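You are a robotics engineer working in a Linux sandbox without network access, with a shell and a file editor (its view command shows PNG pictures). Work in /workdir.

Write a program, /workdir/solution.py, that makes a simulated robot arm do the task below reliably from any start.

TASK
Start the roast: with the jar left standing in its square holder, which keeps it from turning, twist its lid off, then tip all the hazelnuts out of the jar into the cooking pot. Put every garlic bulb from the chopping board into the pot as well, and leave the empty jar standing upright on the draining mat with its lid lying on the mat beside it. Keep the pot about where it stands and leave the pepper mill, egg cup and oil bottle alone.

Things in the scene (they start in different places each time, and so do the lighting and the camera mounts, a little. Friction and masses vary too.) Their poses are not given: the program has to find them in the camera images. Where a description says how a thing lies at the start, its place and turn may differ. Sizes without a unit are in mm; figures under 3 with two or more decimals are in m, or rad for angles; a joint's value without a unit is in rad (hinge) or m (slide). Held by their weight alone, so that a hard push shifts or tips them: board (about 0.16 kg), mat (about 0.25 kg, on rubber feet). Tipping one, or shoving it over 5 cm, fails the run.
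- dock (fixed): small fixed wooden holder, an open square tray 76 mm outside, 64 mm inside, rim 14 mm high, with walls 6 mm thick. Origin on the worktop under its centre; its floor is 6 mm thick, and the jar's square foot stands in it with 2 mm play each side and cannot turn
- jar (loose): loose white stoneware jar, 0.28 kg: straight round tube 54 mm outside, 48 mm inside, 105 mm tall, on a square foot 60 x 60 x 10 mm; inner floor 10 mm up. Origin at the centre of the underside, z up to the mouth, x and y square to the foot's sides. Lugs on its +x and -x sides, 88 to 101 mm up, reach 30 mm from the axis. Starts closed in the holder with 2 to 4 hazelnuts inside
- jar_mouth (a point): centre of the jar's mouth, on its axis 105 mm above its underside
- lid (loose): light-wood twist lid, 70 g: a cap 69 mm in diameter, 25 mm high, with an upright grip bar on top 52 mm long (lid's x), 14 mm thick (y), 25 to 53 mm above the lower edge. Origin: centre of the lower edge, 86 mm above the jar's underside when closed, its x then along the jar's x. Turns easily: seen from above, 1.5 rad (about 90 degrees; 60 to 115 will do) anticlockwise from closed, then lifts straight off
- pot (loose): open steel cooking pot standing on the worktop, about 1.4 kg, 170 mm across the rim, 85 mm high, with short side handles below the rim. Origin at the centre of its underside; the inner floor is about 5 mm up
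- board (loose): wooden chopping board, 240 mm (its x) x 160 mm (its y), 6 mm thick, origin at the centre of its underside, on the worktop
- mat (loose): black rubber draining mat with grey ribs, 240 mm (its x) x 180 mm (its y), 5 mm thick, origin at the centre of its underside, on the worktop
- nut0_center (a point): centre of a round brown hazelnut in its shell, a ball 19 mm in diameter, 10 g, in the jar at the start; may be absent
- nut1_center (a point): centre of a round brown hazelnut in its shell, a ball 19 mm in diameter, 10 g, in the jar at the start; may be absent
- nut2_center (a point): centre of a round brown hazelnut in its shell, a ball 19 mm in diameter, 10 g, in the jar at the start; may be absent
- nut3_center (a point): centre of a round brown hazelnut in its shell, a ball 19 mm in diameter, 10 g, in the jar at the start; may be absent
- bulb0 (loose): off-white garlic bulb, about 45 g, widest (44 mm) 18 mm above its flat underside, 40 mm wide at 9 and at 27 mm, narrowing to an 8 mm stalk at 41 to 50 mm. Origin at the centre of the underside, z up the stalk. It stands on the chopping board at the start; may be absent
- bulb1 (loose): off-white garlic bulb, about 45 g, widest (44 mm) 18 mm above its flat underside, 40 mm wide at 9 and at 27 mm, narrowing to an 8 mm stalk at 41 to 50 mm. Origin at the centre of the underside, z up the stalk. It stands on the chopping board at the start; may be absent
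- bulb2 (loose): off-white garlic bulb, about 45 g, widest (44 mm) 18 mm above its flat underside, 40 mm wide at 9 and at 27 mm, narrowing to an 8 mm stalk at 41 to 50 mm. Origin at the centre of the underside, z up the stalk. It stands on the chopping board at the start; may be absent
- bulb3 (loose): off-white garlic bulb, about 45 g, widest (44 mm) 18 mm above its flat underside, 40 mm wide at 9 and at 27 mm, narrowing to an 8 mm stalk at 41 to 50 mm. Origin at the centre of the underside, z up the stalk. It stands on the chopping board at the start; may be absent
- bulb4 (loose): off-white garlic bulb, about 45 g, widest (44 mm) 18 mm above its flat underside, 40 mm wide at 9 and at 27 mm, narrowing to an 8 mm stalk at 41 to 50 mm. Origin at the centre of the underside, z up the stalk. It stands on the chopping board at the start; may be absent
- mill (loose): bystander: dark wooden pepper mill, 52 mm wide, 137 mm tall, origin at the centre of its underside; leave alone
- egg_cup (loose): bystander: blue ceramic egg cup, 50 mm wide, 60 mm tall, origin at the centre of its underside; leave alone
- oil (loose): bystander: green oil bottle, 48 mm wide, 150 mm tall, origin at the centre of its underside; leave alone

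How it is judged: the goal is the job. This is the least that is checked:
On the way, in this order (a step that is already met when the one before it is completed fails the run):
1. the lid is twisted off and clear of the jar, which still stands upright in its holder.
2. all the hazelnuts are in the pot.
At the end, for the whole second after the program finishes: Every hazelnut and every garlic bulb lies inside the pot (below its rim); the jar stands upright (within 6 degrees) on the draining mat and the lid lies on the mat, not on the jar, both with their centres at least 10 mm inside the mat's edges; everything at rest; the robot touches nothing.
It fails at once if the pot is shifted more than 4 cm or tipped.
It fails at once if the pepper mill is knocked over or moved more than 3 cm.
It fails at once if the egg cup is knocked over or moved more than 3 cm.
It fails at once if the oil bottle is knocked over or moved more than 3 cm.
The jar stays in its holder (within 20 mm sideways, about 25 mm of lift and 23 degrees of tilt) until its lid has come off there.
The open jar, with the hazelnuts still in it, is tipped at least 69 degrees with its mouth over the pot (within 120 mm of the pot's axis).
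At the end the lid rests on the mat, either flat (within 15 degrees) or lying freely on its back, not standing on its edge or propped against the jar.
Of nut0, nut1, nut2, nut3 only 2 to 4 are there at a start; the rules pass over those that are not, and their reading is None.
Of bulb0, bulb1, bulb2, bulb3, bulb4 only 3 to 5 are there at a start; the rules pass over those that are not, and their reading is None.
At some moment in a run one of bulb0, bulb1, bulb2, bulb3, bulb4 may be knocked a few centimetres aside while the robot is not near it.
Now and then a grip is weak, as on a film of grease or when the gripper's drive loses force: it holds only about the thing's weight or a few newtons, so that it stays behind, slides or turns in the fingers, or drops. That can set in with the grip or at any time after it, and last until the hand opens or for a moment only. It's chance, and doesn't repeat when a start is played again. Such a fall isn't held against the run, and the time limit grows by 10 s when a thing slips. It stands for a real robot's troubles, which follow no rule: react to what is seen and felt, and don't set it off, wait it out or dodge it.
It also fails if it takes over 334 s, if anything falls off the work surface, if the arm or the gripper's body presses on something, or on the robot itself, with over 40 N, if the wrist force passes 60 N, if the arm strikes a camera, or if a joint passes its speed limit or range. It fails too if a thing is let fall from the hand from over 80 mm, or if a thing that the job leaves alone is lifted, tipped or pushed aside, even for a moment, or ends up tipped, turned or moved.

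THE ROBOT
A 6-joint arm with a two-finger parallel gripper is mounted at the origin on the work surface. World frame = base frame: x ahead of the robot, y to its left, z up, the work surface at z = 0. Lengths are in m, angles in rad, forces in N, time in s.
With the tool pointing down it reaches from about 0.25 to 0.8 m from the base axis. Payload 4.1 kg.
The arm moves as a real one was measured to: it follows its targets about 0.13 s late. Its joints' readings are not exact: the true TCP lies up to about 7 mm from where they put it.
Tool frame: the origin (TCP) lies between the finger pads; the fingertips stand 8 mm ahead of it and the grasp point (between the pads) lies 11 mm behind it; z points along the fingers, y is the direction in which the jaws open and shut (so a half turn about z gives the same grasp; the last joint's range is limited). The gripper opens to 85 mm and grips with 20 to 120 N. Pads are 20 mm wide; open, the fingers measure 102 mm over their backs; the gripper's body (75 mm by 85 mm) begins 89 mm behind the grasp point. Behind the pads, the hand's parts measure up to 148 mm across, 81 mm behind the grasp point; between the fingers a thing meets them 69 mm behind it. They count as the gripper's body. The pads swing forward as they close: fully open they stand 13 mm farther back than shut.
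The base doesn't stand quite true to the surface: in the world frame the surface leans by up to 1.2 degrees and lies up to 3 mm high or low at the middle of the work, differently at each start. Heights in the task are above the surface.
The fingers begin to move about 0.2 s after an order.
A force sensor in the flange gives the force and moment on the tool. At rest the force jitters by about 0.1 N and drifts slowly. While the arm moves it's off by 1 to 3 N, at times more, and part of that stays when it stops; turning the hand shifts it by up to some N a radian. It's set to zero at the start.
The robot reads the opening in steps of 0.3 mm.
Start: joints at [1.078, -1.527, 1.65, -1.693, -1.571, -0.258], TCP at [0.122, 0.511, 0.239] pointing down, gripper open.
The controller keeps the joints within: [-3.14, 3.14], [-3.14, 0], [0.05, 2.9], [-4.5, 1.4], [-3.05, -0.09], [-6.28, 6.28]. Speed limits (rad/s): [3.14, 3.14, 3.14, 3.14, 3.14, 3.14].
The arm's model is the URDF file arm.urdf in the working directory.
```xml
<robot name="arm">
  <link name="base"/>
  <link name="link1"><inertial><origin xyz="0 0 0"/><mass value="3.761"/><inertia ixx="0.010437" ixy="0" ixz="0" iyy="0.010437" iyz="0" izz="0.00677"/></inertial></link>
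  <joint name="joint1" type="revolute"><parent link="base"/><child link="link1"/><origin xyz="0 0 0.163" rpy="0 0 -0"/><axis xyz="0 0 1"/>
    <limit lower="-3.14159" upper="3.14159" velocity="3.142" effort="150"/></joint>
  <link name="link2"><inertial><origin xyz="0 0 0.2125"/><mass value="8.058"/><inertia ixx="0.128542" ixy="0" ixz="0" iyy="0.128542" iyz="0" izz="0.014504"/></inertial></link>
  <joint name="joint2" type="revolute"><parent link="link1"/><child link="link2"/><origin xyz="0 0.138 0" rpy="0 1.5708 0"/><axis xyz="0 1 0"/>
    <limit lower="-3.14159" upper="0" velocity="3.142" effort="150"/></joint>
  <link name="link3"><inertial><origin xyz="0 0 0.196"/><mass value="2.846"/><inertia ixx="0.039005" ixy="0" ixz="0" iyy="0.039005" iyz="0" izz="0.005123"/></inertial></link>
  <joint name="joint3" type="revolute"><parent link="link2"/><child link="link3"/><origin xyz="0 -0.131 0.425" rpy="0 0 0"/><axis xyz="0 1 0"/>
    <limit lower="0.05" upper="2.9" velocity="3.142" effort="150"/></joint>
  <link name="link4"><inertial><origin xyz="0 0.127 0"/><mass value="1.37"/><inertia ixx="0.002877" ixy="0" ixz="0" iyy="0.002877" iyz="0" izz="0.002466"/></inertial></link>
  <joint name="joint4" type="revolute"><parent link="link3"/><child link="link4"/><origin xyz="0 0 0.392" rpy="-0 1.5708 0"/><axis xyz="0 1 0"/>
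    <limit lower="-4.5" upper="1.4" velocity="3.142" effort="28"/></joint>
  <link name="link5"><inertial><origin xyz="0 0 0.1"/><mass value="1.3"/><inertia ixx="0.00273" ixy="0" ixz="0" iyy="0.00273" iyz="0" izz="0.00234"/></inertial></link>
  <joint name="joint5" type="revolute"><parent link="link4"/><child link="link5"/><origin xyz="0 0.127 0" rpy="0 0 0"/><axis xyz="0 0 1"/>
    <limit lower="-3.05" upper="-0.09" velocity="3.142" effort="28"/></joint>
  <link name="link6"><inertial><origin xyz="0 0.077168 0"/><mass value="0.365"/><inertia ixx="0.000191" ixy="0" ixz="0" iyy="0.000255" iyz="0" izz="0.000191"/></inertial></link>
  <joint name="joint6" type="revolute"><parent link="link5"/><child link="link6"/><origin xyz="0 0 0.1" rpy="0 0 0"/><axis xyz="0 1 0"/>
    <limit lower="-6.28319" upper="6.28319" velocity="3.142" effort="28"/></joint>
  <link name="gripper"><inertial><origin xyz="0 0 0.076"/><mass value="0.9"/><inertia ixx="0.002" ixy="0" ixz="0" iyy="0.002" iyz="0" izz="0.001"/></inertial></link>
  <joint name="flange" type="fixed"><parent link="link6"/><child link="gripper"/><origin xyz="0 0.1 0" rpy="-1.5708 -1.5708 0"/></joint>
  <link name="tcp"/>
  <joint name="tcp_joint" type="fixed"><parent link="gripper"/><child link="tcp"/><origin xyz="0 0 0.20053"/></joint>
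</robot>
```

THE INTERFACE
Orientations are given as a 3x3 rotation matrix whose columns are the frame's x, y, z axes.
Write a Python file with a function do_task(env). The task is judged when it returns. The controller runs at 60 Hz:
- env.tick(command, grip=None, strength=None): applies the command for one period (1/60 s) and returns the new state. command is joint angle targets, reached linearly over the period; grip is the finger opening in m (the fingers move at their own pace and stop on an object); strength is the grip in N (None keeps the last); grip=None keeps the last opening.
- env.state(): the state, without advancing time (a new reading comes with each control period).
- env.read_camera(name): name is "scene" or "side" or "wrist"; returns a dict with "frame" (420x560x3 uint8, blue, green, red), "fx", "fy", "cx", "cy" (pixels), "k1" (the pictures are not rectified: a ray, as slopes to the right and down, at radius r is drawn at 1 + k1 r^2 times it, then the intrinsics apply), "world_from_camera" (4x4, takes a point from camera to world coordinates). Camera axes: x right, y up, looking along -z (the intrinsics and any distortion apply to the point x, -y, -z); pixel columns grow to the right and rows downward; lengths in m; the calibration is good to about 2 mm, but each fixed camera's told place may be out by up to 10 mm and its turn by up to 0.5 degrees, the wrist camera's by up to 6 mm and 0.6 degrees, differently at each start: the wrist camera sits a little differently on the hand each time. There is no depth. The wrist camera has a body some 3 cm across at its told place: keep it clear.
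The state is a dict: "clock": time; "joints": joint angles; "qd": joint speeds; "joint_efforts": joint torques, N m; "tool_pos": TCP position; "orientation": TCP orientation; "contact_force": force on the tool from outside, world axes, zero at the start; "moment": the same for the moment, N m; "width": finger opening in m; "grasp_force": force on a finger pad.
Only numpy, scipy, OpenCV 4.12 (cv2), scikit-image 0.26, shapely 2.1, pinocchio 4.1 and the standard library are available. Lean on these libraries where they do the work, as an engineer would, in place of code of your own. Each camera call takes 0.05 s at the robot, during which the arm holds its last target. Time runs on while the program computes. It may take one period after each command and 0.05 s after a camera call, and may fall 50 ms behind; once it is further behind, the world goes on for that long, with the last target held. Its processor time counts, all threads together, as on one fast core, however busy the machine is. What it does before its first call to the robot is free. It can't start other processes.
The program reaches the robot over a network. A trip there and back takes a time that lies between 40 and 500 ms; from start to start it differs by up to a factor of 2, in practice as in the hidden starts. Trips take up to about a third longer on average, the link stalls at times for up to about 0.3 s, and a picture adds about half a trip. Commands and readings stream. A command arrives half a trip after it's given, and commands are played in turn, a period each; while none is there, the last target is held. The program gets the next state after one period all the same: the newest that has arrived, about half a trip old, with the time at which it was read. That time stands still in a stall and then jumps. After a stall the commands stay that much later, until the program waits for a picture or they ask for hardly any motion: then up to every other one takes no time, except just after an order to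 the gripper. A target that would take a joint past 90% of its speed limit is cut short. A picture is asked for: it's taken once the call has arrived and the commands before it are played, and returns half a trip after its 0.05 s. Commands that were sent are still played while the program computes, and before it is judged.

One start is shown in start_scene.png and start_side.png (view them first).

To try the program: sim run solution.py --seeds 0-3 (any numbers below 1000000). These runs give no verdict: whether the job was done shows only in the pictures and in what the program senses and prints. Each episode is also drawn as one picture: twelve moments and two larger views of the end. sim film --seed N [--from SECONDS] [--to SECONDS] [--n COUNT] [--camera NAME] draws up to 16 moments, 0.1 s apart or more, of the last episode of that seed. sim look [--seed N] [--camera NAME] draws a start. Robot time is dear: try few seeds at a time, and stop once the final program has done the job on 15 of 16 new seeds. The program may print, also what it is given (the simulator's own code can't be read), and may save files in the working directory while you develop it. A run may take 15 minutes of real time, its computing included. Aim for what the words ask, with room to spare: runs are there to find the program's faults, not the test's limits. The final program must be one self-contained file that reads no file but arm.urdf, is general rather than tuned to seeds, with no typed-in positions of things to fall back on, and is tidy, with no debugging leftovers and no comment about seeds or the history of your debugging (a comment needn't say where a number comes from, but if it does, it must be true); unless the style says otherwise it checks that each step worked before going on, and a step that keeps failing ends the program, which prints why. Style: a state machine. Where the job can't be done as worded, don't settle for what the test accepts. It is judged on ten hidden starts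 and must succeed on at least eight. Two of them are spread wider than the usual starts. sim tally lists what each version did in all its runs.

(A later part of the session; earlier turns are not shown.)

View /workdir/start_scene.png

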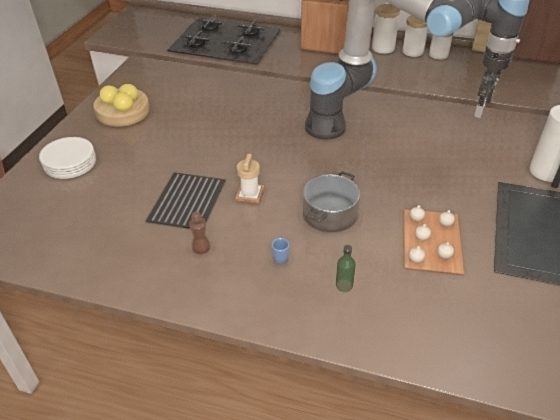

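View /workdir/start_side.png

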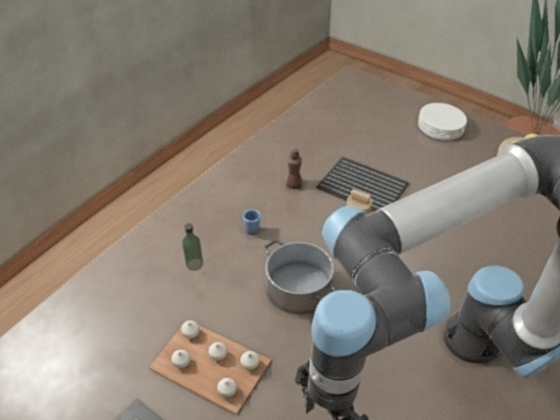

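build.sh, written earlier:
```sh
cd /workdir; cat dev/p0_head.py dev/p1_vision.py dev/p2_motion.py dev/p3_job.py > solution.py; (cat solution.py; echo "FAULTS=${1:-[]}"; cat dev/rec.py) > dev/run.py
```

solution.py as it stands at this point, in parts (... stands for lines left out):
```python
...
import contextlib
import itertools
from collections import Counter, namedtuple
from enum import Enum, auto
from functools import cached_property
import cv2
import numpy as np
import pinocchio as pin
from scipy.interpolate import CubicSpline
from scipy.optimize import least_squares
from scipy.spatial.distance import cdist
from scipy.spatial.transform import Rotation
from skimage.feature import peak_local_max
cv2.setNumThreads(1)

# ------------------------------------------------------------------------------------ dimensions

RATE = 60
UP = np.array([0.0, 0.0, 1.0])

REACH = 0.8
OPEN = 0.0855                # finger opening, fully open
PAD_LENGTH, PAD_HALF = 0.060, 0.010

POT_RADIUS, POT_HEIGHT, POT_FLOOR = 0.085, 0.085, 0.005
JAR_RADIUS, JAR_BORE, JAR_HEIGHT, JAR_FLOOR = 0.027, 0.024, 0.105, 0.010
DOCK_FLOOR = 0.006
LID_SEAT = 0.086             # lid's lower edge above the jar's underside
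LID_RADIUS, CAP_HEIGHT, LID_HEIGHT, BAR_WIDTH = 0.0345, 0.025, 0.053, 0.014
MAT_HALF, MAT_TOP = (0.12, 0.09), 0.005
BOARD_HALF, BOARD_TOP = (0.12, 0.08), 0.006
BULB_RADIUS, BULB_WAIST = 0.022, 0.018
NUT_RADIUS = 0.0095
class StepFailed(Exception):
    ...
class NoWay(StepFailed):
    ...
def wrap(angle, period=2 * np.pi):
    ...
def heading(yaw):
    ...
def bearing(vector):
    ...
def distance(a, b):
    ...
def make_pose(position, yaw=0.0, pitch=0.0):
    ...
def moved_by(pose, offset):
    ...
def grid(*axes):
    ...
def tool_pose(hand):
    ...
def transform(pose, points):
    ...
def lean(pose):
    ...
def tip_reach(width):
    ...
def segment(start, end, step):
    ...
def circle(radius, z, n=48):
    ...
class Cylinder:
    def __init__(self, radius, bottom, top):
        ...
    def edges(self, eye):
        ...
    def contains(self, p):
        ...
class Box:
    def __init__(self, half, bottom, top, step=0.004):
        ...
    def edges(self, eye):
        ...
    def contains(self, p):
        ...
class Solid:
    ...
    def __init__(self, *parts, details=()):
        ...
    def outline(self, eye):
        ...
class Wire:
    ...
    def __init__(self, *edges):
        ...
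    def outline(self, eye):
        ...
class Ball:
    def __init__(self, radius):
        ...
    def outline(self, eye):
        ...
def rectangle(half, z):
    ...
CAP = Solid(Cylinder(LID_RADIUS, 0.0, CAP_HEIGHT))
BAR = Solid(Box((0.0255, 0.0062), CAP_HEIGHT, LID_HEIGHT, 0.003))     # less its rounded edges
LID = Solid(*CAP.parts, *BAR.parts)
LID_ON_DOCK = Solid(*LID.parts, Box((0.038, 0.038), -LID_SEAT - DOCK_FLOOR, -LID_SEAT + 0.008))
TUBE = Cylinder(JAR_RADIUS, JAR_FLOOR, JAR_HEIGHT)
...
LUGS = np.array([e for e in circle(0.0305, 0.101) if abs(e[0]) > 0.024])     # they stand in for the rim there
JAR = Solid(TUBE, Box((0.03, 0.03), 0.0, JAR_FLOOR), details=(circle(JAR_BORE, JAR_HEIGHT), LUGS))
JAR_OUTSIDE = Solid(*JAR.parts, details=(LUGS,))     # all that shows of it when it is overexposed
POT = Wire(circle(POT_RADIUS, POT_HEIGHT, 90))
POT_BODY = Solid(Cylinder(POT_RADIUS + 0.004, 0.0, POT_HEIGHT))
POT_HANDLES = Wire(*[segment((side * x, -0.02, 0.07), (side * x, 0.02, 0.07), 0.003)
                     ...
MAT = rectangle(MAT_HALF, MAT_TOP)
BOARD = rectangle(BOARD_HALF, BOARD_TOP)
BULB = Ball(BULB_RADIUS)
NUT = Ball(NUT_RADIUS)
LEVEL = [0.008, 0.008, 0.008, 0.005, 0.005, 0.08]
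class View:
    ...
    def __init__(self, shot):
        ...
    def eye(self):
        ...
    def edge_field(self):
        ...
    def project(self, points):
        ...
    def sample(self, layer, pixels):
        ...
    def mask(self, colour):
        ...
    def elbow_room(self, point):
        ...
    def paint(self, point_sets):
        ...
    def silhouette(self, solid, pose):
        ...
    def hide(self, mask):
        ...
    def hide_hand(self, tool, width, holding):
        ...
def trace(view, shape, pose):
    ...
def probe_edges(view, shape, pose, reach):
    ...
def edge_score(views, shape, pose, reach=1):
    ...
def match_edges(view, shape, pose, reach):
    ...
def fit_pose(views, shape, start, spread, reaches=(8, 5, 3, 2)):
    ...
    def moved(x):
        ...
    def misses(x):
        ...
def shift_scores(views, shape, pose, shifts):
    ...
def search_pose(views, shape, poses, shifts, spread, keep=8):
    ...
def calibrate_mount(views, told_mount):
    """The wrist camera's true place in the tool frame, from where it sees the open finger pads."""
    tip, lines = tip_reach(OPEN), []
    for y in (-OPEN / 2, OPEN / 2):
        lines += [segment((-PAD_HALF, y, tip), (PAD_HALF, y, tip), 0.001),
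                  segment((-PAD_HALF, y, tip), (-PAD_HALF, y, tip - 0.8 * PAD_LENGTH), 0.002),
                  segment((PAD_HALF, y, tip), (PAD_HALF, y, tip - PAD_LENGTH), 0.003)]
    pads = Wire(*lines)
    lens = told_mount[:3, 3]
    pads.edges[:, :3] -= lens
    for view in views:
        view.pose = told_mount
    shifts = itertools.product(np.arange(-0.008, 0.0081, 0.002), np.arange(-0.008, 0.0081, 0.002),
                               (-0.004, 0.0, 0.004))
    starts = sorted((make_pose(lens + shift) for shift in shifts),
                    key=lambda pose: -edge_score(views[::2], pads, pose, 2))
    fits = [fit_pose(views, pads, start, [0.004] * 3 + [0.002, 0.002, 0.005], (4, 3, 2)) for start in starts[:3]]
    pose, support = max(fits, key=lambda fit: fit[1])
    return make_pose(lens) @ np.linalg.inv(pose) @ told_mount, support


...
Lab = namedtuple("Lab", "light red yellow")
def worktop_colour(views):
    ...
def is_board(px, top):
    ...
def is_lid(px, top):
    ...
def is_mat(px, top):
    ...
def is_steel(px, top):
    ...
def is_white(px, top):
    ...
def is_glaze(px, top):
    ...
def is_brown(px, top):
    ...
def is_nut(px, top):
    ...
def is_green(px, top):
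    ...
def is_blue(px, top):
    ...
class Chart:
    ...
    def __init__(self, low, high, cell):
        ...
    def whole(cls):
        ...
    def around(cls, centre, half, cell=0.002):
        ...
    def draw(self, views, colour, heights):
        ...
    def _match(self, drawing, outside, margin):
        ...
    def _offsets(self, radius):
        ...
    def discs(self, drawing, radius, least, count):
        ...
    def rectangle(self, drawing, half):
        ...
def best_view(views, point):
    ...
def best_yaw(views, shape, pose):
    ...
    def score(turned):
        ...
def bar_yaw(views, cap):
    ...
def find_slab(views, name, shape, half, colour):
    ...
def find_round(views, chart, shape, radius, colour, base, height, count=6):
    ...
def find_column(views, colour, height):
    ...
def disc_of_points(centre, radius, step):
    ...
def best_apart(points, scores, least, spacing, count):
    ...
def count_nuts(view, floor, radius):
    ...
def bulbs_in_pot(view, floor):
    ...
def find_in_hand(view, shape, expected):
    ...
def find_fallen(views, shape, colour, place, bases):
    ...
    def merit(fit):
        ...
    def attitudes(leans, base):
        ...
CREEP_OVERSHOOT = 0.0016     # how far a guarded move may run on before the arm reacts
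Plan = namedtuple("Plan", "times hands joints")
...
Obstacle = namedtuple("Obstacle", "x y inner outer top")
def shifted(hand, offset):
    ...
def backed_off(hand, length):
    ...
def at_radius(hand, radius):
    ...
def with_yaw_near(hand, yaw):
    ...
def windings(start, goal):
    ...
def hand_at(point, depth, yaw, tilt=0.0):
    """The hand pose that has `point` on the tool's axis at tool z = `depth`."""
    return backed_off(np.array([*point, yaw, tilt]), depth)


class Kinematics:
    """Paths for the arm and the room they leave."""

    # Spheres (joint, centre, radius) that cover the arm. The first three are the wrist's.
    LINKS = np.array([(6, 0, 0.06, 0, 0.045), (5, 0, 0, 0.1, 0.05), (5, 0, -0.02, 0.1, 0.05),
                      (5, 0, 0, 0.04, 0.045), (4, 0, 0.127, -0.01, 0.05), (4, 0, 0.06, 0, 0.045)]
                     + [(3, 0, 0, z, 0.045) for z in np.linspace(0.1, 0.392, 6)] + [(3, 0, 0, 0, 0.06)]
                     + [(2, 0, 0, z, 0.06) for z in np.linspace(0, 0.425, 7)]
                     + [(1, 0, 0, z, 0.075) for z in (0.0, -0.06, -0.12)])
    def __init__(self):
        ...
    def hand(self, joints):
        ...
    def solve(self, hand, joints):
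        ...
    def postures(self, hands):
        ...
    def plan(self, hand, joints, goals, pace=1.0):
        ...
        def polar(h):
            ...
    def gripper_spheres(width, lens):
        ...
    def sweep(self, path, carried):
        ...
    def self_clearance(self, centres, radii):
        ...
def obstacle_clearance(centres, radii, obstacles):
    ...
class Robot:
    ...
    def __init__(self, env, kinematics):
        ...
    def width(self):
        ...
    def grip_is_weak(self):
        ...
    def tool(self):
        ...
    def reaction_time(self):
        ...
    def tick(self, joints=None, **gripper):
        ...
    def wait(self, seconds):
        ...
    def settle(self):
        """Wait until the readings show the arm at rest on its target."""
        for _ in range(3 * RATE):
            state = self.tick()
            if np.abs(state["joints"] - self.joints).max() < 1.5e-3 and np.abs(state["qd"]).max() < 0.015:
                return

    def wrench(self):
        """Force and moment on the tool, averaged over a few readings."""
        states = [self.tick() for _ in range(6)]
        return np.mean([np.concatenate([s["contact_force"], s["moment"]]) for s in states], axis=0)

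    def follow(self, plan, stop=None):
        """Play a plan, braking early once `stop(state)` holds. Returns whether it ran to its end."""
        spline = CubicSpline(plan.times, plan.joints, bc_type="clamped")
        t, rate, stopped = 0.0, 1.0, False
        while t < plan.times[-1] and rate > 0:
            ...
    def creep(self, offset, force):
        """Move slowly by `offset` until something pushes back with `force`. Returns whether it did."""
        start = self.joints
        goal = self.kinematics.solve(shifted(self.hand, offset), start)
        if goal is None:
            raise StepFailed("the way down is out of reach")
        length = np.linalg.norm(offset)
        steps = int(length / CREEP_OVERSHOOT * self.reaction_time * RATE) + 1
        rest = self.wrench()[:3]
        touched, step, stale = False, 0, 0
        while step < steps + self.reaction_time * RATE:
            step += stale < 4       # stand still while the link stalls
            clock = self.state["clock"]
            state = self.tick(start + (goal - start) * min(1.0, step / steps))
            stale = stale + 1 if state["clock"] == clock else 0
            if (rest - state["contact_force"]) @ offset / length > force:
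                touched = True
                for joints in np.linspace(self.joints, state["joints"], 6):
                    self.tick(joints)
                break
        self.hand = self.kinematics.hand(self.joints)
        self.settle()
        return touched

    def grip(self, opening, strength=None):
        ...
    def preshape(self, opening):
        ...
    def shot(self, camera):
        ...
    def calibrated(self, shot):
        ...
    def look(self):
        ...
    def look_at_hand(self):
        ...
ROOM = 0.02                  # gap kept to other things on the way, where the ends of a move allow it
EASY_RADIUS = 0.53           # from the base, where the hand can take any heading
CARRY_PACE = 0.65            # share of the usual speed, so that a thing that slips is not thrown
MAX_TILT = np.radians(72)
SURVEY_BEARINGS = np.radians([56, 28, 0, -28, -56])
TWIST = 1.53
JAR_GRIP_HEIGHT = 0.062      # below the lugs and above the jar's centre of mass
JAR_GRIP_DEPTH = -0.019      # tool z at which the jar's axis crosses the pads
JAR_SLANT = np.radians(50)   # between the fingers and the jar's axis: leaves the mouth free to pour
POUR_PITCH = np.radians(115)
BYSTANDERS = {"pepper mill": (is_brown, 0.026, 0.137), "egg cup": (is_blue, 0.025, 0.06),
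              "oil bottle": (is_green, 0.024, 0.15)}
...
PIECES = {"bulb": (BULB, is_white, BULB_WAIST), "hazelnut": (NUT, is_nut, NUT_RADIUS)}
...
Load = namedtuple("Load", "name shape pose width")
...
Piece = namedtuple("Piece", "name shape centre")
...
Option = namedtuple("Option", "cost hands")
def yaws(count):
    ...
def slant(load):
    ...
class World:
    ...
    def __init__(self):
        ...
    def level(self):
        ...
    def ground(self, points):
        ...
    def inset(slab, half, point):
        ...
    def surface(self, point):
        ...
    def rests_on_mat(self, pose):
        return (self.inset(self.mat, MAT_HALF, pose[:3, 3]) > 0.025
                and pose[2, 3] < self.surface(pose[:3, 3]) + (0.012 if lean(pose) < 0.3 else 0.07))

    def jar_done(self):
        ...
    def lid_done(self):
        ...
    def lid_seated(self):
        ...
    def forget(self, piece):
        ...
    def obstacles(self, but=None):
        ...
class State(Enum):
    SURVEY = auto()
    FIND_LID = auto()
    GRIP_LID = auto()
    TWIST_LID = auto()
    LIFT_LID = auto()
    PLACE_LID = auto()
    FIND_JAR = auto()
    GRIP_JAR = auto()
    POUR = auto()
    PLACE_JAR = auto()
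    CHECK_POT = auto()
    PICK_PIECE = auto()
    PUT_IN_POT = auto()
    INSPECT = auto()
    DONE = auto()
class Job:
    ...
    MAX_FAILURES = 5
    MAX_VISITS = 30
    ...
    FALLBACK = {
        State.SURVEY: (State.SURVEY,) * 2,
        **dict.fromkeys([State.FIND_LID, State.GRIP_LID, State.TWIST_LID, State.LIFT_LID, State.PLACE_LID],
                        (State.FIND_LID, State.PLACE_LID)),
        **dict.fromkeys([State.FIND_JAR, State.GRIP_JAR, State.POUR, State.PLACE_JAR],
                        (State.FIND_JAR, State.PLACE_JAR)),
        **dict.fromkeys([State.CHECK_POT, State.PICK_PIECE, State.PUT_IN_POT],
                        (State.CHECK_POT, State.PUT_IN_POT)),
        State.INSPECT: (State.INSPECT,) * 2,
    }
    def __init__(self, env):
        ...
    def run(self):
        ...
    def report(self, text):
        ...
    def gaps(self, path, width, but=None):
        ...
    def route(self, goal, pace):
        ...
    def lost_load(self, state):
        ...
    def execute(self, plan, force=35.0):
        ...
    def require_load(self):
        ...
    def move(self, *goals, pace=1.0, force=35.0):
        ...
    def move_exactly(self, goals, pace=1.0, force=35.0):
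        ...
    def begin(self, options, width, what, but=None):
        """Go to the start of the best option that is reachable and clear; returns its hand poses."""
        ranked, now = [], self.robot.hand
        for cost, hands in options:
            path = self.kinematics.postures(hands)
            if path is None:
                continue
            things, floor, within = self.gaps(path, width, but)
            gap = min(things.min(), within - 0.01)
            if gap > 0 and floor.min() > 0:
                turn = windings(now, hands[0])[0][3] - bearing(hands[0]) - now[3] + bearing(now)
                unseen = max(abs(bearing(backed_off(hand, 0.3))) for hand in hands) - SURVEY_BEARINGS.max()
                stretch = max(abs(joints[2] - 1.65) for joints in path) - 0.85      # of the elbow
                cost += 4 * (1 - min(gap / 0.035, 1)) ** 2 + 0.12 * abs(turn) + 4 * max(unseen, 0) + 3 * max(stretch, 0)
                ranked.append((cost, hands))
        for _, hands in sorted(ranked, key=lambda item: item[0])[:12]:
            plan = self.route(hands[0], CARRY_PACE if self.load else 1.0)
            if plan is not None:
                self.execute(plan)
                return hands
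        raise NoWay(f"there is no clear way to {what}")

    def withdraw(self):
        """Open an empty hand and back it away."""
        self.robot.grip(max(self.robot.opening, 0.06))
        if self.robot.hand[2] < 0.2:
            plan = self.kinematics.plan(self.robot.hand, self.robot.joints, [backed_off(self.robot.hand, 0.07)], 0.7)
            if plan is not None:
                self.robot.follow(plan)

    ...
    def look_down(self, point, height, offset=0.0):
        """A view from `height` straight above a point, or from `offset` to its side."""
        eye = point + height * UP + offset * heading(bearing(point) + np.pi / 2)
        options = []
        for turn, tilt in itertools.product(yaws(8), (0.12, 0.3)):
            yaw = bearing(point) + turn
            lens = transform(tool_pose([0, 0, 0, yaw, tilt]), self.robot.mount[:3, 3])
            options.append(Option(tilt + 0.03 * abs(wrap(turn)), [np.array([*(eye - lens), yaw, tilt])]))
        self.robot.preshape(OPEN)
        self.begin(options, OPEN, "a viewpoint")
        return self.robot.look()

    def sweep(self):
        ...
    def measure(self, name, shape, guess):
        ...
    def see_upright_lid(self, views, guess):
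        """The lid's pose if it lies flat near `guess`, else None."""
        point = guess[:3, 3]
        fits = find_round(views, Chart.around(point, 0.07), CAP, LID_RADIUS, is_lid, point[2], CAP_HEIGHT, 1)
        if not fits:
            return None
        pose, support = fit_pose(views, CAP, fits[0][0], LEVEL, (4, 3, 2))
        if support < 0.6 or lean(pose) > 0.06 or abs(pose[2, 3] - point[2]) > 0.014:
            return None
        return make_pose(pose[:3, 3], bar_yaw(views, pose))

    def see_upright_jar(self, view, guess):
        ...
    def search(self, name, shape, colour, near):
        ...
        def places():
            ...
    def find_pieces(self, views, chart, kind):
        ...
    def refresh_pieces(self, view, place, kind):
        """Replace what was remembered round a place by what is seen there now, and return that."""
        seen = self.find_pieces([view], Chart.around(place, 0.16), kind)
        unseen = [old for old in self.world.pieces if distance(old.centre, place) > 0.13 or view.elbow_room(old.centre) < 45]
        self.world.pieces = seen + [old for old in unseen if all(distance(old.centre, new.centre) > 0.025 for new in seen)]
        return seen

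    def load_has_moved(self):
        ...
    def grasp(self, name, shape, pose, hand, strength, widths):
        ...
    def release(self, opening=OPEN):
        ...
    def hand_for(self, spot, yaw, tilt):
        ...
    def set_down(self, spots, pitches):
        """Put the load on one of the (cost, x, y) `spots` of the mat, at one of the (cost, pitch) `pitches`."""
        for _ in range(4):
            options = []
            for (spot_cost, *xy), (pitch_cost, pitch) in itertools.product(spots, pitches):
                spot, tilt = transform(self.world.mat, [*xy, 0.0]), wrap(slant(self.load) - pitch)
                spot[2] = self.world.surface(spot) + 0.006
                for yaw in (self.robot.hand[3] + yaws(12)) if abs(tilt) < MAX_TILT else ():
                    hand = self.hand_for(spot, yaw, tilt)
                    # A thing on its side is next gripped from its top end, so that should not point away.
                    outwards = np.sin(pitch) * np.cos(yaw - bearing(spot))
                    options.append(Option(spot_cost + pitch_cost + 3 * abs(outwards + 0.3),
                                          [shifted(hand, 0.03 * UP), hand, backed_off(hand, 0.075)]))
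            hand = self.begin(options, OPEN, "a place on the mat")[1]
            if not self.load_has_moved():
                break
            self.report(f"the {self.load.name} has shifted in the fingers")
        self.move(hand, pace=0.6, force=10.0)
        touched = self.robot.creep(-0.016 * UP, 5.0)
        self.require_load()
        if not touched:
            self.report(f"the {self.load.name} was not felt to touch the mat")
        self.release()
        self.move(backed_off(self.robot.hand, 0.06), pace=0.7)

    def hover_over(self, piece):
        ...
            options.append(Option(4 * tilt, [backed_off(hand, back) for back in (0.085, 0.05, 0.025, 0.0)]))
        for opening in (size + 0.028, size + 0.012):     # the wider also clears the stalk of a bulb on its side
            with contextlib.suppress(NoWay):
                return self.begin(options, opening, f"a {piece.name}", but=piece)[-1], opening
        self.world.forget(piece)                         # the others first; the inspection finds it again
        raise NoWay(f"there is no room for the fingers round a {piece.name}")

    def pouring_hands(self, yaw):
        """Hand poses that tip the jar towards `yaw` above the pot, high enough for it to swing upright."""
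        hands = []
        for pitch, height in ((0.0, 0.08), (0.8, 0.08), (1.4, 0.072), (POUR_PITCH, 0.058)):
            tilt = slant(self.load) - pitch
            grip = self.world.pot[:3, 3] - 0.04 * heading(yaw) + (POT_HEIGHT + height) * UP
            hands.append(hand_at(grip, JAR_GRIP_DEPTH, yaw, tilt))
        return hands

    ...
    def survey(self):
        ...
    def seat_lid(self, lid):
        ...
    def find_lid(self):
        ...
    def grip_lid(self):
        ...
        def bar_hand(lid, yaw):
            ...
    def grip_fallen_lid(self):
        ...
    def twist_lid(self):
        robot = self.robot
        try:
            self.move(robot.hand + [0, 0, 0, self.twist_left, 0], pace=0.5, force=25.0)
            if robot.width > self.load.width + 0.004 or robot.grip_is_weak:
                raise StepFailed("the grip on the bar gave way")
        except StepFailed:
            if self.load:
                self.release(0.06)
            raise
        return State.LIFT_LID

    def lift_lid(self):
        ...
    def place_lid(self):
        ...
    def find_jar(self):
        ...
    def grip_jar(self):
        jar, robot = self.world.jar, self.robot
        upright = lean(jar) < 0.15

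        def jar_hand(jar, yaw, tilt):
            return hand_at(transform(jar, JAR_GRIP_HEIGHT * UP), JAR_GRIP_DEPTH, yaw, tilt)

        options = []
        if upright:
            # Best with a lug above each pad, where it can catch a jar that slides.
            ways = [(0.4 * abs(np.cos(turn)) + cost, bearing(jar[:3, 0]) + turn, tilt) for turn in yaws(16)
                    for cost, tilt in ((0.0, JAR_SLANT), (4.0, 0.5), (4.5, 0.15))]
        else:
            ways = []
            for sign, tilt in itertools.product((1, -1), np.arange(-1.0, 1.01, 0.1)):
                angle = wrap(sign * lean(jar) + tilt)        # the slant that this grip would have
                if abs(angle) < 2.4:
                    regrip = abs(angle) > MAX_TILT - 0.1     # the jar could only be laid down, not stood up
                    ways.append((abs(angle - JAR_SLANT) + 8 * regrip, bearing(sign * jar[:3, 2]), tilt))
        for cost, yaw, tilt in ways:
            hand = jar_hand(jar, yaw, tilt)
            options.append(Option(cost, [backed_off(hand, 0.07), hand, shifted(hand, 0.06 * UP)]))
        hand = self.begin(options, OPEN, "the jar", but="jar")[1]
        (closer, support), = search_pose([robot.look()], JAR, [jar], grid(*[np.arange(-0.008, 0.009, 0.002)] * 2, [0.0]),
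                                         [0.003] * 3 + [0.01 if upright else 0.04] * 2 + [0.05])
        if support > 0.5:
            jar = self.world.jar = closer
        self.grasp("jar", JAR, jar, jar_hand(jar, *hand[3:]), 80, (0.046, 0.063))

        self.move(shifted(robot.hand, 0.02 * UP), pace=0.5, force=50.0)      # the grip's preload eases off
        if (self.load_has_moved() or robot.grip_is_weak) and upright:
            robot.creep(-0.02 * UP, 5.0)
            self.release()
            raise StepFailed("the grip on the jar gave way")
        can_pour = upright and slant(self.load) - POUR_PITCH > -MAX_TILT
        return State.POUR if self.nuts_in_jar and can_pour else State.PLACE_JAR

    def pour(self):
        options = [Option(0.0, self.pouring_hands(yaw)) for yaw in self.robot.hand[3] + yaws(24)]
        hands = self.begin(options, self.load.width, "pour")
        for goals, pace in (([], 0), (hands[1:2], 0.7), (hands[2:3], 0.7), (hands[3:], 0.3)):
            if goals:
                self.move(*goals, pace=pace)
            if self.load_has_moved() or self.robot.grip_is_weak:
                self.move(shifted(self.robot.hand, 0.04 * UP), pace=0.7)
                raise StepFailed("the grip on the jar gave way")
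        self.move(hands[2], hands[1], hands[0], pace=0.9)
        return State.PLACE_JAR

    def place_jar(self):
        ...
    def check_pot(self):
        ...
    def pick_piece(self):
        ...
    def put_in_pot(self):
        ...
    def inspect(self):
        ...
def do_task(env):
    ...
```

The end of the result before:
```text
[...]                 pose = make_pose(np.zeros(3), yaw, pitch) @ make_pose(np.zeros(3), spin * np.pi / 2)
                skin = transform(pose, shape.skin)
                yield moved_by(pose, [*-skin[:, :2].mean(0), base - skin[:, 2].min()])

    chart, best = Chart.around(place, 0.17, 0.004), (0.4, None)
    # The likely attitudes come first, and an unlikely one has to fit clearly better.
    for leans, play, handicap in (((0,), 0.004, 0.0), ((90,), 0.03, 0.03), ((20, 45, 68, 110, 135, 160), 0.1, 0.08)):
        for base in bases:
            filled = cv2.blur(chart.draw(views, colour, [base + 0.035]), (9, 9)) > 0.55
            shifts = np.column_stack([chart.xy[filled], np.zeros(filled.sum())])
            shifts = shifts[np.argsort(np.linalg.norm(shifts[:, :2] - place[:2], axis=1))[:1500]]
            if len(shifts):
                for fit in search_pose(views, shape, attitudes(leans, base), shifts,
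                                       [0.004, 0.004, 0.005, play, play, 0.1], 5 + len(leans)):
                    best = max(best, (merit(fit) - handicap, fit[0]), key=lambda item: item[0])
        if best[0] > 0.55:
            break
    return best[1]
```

```bash
cd /workdir; python - <<'E'
import re
def sub(f,a,b):
    s=open(f).read(); assert s.count(a)==1,(f,a,s.count(a)); open(f,'w').write(s.replace(a,b))
h,v,m,j=['dev/p0_head.py','dev/p1_vision.py','dev/p2_motion.py','dev/p3_job.py']
sub(h,"REACH = 0.8\n","REACH = 0.83                 # from the base axis: nothing farther out is looked for\n")
sub(m,"# Spheres (joint, centre, radius) that cover the arm. The first three are the wrist's.","# Spheres (joint, centre, radius) that cover the arm, from the wrist down. The last three are the base.")
sub(m,'''    def wrench(self):
        """Force and moment on the tool, averaged over a few readings."""
        states = [self.tick() for _ in range(6)]
        return np.mean([np.concatenate([s["contact_force"], s["moment"]]) for s in states], axis=0)
''','''    def force(self):
        """Force on the tool, averaged over a few readings."""
        return np.mean([self.tick()["contact_force"] for _ in range(6)], axis=0)
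''')
sub(m,"self.wrench()[:3]","self.force()")
sub(v,'''    shifts = itertools.product(np.arange(-0.008, 0.0081, 0.002), np.arange(-0.008, 0.0081, 0.002),
                               (-0.004, 0.0, 0.004))
''','''    shifts = grid(*[np.arange(-0.008, 0.0081, 0.002)] * 2, (-0.004, 0.0, 0.004))
''')
sub(j,'''        return (self.inset(self.mat, MAT_HALF, pose[:3, 3]) > 0.025
                and pose[2, 3] < self.surface(pose[:3, 3]) + (0.012 if lean(pose) < 0.3 else 0.07))
''','''        margin, height = (0.033, 0.012) if lean(pose) < 0.3 else (0.022, 0.07)
        point = pose[:3, 3]
        return self.inset(self.mat, MAT_HALF, point) > margin and point[2] < self.surface(point) + height
''')
sub(j,'''                cost += 4 * (1 - min(gap / 0.035, 1)) ** 2 + 0.12 * abs(turn) + 4 * max(unseen, 0) + 3 * max(stretch, 0)
''','''                tight = 1 - min(gap / 0.035, 1)
                cost += 4 * tight ** 2 + 0.12 * abs(turn) + 4 * max(unseen, 0) + 3 * max(stretch, 0)
''')
sub(j,'''        self.robot.grip(max(self.robot.opening, 0.06))
        if self.robot.hand[2] < 0.2:
            plan = self.kinematics.plan(self.robot.hand, self.robot.joints, [backed_off(self.robot.hand, 0.07)], 0.7)
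            if plan is not None:
                self.robot.follow(plan)
''','''        robot = self.robot
        robot.grip(np.clip(robot.width + 0.016, 0.06, OPEN) if robot.opening == 0 else robot.opening)
        if robot.hand[2] < 0.2:
            plan = self.kinematics.plan(robot.hand, robot.joints, [backed_off(robot.hand, 0.07)], 0.7)
            if plan is not None:
                robot.follow(plan)
''')
sub(j,'''        unseen = [old for old in self.world.pieces if distance(old.centre, place) > 0.13 or view.elbow_room(old.centre) < 45]
        self.world.pieces = seen + [old for old in unseen if all(distance(old.centre, new.centre) > 0.025 for new in seen)]
''','''        unseen = [old for old in self.world.pieces
                  if distance(old.centre, place) > 0.13 or view.elbow_room(old.centre) < 45]
        self.world.pieces = seen + [old for old in unseen
                                    if all(distance(old.centre, new.centre) > 0.025 for new in seen)]
''')
sub(j,'''        options = []
        if upright:
''','''        if upright:
''')
sub(j,'''        for cost, yaw, tilt in ways:
''','''        options = []
        for cost, yaw, tilt in ways:
''')
sub(j,'''        (closer, support), = search_pose([robot.look()], JAR, [jar], grid(*[np.arange(-0.008, 0.009, 0.002)] * 2, [0.0]),
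                                         [0.003] * 3 + [0.01 if upright else 0.04] * 2 + [0.05])
''','''        shifts = grid(*[np.arange(-0.008, 0.009, 0.002)] * 2, [0.0])
        spread = [0.003] * 3 + [0.01 if upright else 0.04] * 2 + [0.05]
        closer, support = search_pose([robot.look()], JAR, [jar], shifts, spread)[0]
''')
sub(j,'''        for goals, pace in (([], 0), (hands[1:2], 0.7), (hands[2:3], 0.7), (hands[3:], 0.3)):
            if goals:
                self.move(*goals, pace=pace)
            if self.load_has_moved() or self.robot.grip_is_weak:
                self.move(shifted(self.robot.hand, 0.04 * UP), pace=0.7)
                raise StepFailed("the grip on the jar gave way")
''','''        self.require_firm_grip()
        for hand, pace in zip(hands[1:], (0.7, 0.7, 0.3)):
            self.move(hand, pace=pace)
            self.require_firm_grip()
''')
sub(j,'''    def pouring_hands(self, yaw):''','''    def require_firm_grip(self):
        """If the load is slipping, lift it clear of what is below it and fail the step."""
        if self.load_has_moved() or self.robot.grip_is_weak:
            self.move(shifted(self.robot.hand, 0.04 * UP), pace=0.7)
            raise StepFailed(f"the grip on the {self.load.name} gave way")

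    def pouring_hands(self, yaw):''')
sub(j,"abs(pose[2, 3] - point[2]) > 0.014:","abs(pose[2, 3] - point[2]) > 0.017:")
E
grep -n wrench dev/*.py | grep -v run.py; sh dev/build.sh; awk 'length>120{print FILENAME": "FNR}' solution.py; python -m pyflakes solution.py 2>&1 | head; OMP_NUM_THREADS=1 python dev/mock.py 0 20; cat dev/rec.py | head -70; sim tally
```

```text

_do=do_task
def do_task(env):
    import pickle,traceback
    class Rec:
        def __init__(s): s.log=[];s.shots=[];s.last=None;s.n=0;s.entry=0;s.act=None
        def state(s): return env.state()
        def tick(s,q,grip=None,strength=None):
            s.n+=1
            if grip is not None and grip>0: s.act=None
            for f in FAULTS:
                if len(f)==4 and trail and trail[-1].startswith(f[0]) and sum(t.startswith(f[0]) for t in trail)==f[1] and s.n-s.entry>=f[2]*60 and r.job.load:
                    f.append(1);s.act=[f[3],0,s.last['width']];print('   >> inject',f[:4],'t=%.1f'%s.last['clock'],s.last['tool_pos'])
            if s.act:
                m,k,w=s.act;s.act[1]+=1
                if m=='drop':
                    grip=min(.085,w+.012) if k<30 else 0.0
                    if k>=30:s.act=None
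                elif m=='loose':
                    if s.last['grasp_force']>6 and k%2==0 and k>30: s.act[2]+=.00002
                    grip=w+.003
                    if k%60==0:print('     loose',round(grip,4),s.last['width'],round(s.last['grasp_force'],1))
            st=env.tick(q,grip,strength);s.last=st
            s.log.append(np.r_[st['clock'],st['tool_pos'],st['contact_force'],st['moment'],st['width'],st['grasp_force'],st['joints'],q]);return st
        def read_camera(s,n):
            c=env.read_camera(n);s.shots.append((n,c,env.state()));return c
    r=Rec()
    np.set_printoptions(precision=4,suppress=True,linewidth=200)
    trail=[]
    def wrapstate(name):
        f=getattr(Job,name)
        def g(self):
            trail.append('%s@%.0f'%(name,self.robot.state['clock']));r.job=self;r.entry=r.n;return f(self)
        setattr(Job,name,g)
    for st in State:
        if st is not State.DONE: wrapstate(st.name.lower())
    try: _do(r)
    except Exception: print(traceback.format_exc())
    finally:
        tag='%06d'%(int(r.shots[0][1]['frame'][::7,::7].sum())%1000000);print('tag',tag,' '.join(trail))
        pickle.dump((r.shots[:75],np.array(r.log,np.float32)),open('dev/data/r_%s.pkl'%tag,'wb'))
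        w=r.job.world;pickle.dump({k:(v if k not in('pieces','bystanders') else [tuple(x[-1]) if k=='pieces' else tuple(x) for x in v]) for k,v in vars(w).items()},open('dev/data/w_%s.pkl'%tag,'wb'))
versions 1-3: 15 runs
version 4, dev/run.py: 1 runs, on seeds 13; peak wrist force 0 N, highest fall 0 mm, largest shift of a thing to be left alone 0 mm
version 5, dev/run.py: 1 runs, on seeds 13; peak wrist force 65 N, highest fall 0 mm, largest shift of a thing to be left alone 0 mm
version 6, dev/run.py: 1 runs, on seeds 13; peak wrist force 20 N, highest fall 120 mm, largest shift of a thing to be left alone 0 mm
version 7, dev/run.py: 1 runs, on seeds 0; peak wrist force 16 N, highest fall 0 mm, largest shift of a thing to be left alone 0 mm
version 8, dev/run.py: 1 runs, on seeds 0; peak wrist force 2 N, highest fall 0 mm, largest shift of a thing to be left alone 0 mm
version 9, dev/run.py: 2 runs, on seeds 0-1; peak wrist force 32 N, highest fall 135 mm, largest shift of a thing to be left alone 1 mm
version 10, dev/run.py: 4 runs, on seeds 2-5; peak wrist force 20 N, highest fall 117 mm, largest shift of a thing to be left alone 1 mm
version 11, dev/run.py: 2 runs, on seeds 6-7; peak wrist force 17 N, highest fall 98 mm, largest shift of a thing to be left alone 1 mm
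version 12, dev/run.py: 2 runs, on seeds 8-9; peak wrist force 19 N, highest fall 96 mm, largest shift of a thing to be left alone 4 mm
version 13, dev/run.py: 8 runs, on seeds 14-21; peak wrist force 67 N, highest fall 137 mm, largest shift of a thing to be left alone 2 mm
version 14, dev/run.py: 3 runs, on seeds 18,22-23; peak wrist force 24 N, highest fall 95 mm, largest shift of a thing to be left alone 1 mm
version 15, dev/run.py: 2 runs, on seeds 22-23; peak wrist force 14 N, highest fall 112 mm, largest shift of a thing to be left alone 2 mm
The program as it stands hasn't run.
```

```bash
cd /workdir; cut -c1-260 dev/out.txt | tail -50; sim --help; sim tally --help; ls -t pics | head -20
```

```text
seed 22: ran (192.42 s, 10.18 s of it while the program computed)
  peaks (forces smoothed over 0.04 s; joint_speed as a share of its limit): {'wrist_N': 14.05, 'joint_speed': 0.63}
  printed:
       >> inject ['place_lid', 1, 1.6, 'drop'] t=29.1 [0.5708 0.2042 0.1702]
    [ 30.6 s] PLACE_LID failed: the lid slipped out of the hand
    [ 36.6 s] 2 hazelnuts in the jar
       >> inject ['pour', 1, 8.0, 'drop'] t=50.6 [ 0.4155 -0.4562  0.1319]
    [ 52.4 s] POUR failed: the jar slipped out of the hand
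    [ 60.1 s] found the jar, leaning 90 degrees
    [ 69.9 s] GRIP_JAR failed: the fingers hardly press on the jar
    [ 76.4 s] found the jar, leaning 90 degrees
    [100.2 s] found the jar, leaning 89 degrees
    [121.0 s] 0 hazelnuts in the jar
    [124.1 s] 2 hazelnuts and 0 bulbs in the pot
    [139.2 s] 2 hazelnuts and 1 bulbs in the pot
    [153.1 s] 2 hazelnuts and 2 bulbs in the pot
    [167.2 s] 2 hazelnuts and 3 bulbs in the pot
    [181.2 s] 2 hazelnuts and 4 bulbs in the pot
    [191.0 s] done
    tag 760958 survey@0 find_lid@17 grip_lid@19 twist_lid@23 lift_lid@26 place_lid@27 find_lid@32 find_jar@34 grip_jar@37 pour@42 find_jar@54 grip_jar@60 find_jar@71 grip_jar@76 place_jar@84 find_jar@95 grip_jar@100 place_jar@108 find_jar@118 check_pot@121 pic
seed 23: ran (210.93 s, 9.18 s of it while the program computed)
  peaks (forces smoothed over 0.04 s; joint_speed as a share of its limit): {'wrist_N': 12.75, 'joint_speed': 0.62}
  printed:
       >> inject ['place_lid', 1, 1.6, 'drop'] t=30.9 [0.474  0.0214 0.1703]
    [ 32.6 s] PLACE_LID failed: the lid slipped out of the hand
    [ 54.6 s] found the lid, leaning 132 degrees
    [ 75.7 s] found the lid, leaning 135 degrees
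    [ 80.1 s] 3 hazelnuts in the jar
       >> inject ['pour', 1, 8.0, 'drop'] t=95.0 [0.5759 0.3545 0.1272]
    [ 96.8 s] POUR failed: the jar slipped out of the hand
    [103.5 s] found the jar, leaning 91 degrees
    [126.3 s] 0 hazelnuts in the jar
    [129.4 s] 3 hazelnuts and 0 bulbs in the pot
    [145.6 s] 3 hazelnuts and 1 bulbs in the pot
    [163.7 s] 4 hazelnuts and 2 bulbs in the pot
    [166.9 s] the bulb is not where it was last seen
    [182.1 s] 4 hazelnuts and 3 bulbs in the pot
    [199.2 s] 4 hazelnuts and 4 bulbs in the pot
    [209.4 s] done
    tag 966107 survey@0 find_lid@19 grip_lid@21 twist_lid@25 lift_lid@28 place_lid@29 find_lid@35 grip_lid@55 lift_lid@61 place_lid@62 find_lid@70 find_jar@76 grip_jar@80 pour@86 find_jar@98 grip_jar@103 place_jar@112 find_jar@124 check_pot@126 pick_piece@129 
seed 22 drawn, picture: /workdir/pics/film_43_22.png
seed 23 drawn, picture: /workdir/pics/film_43_23.png
2 run
usage: sim [-h] {run,look,film,tally} ...

positional arguments:
  {run,look,film,tally}

options:
  -h, --help            show this help message and exit
usage: sim tally [-h] [program]

positional arguments:
  program

options:
  -h, --help  show this help message and exit
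film_43_23.png
film_43_22.png
part_0_22.png
film_41_23.png
film_41_22.png
film_41_18.png
film_38_21.png
film_38_20.png
film_38_19.png
film_38_18.png
film_38_17.png
film_38_16.png
film_38_15.png
film_38_14.png
film_30_9.png
film_30_8.png
film_28_7.png
film_28_6.png
film_26_5.png
film_26_4.png
```

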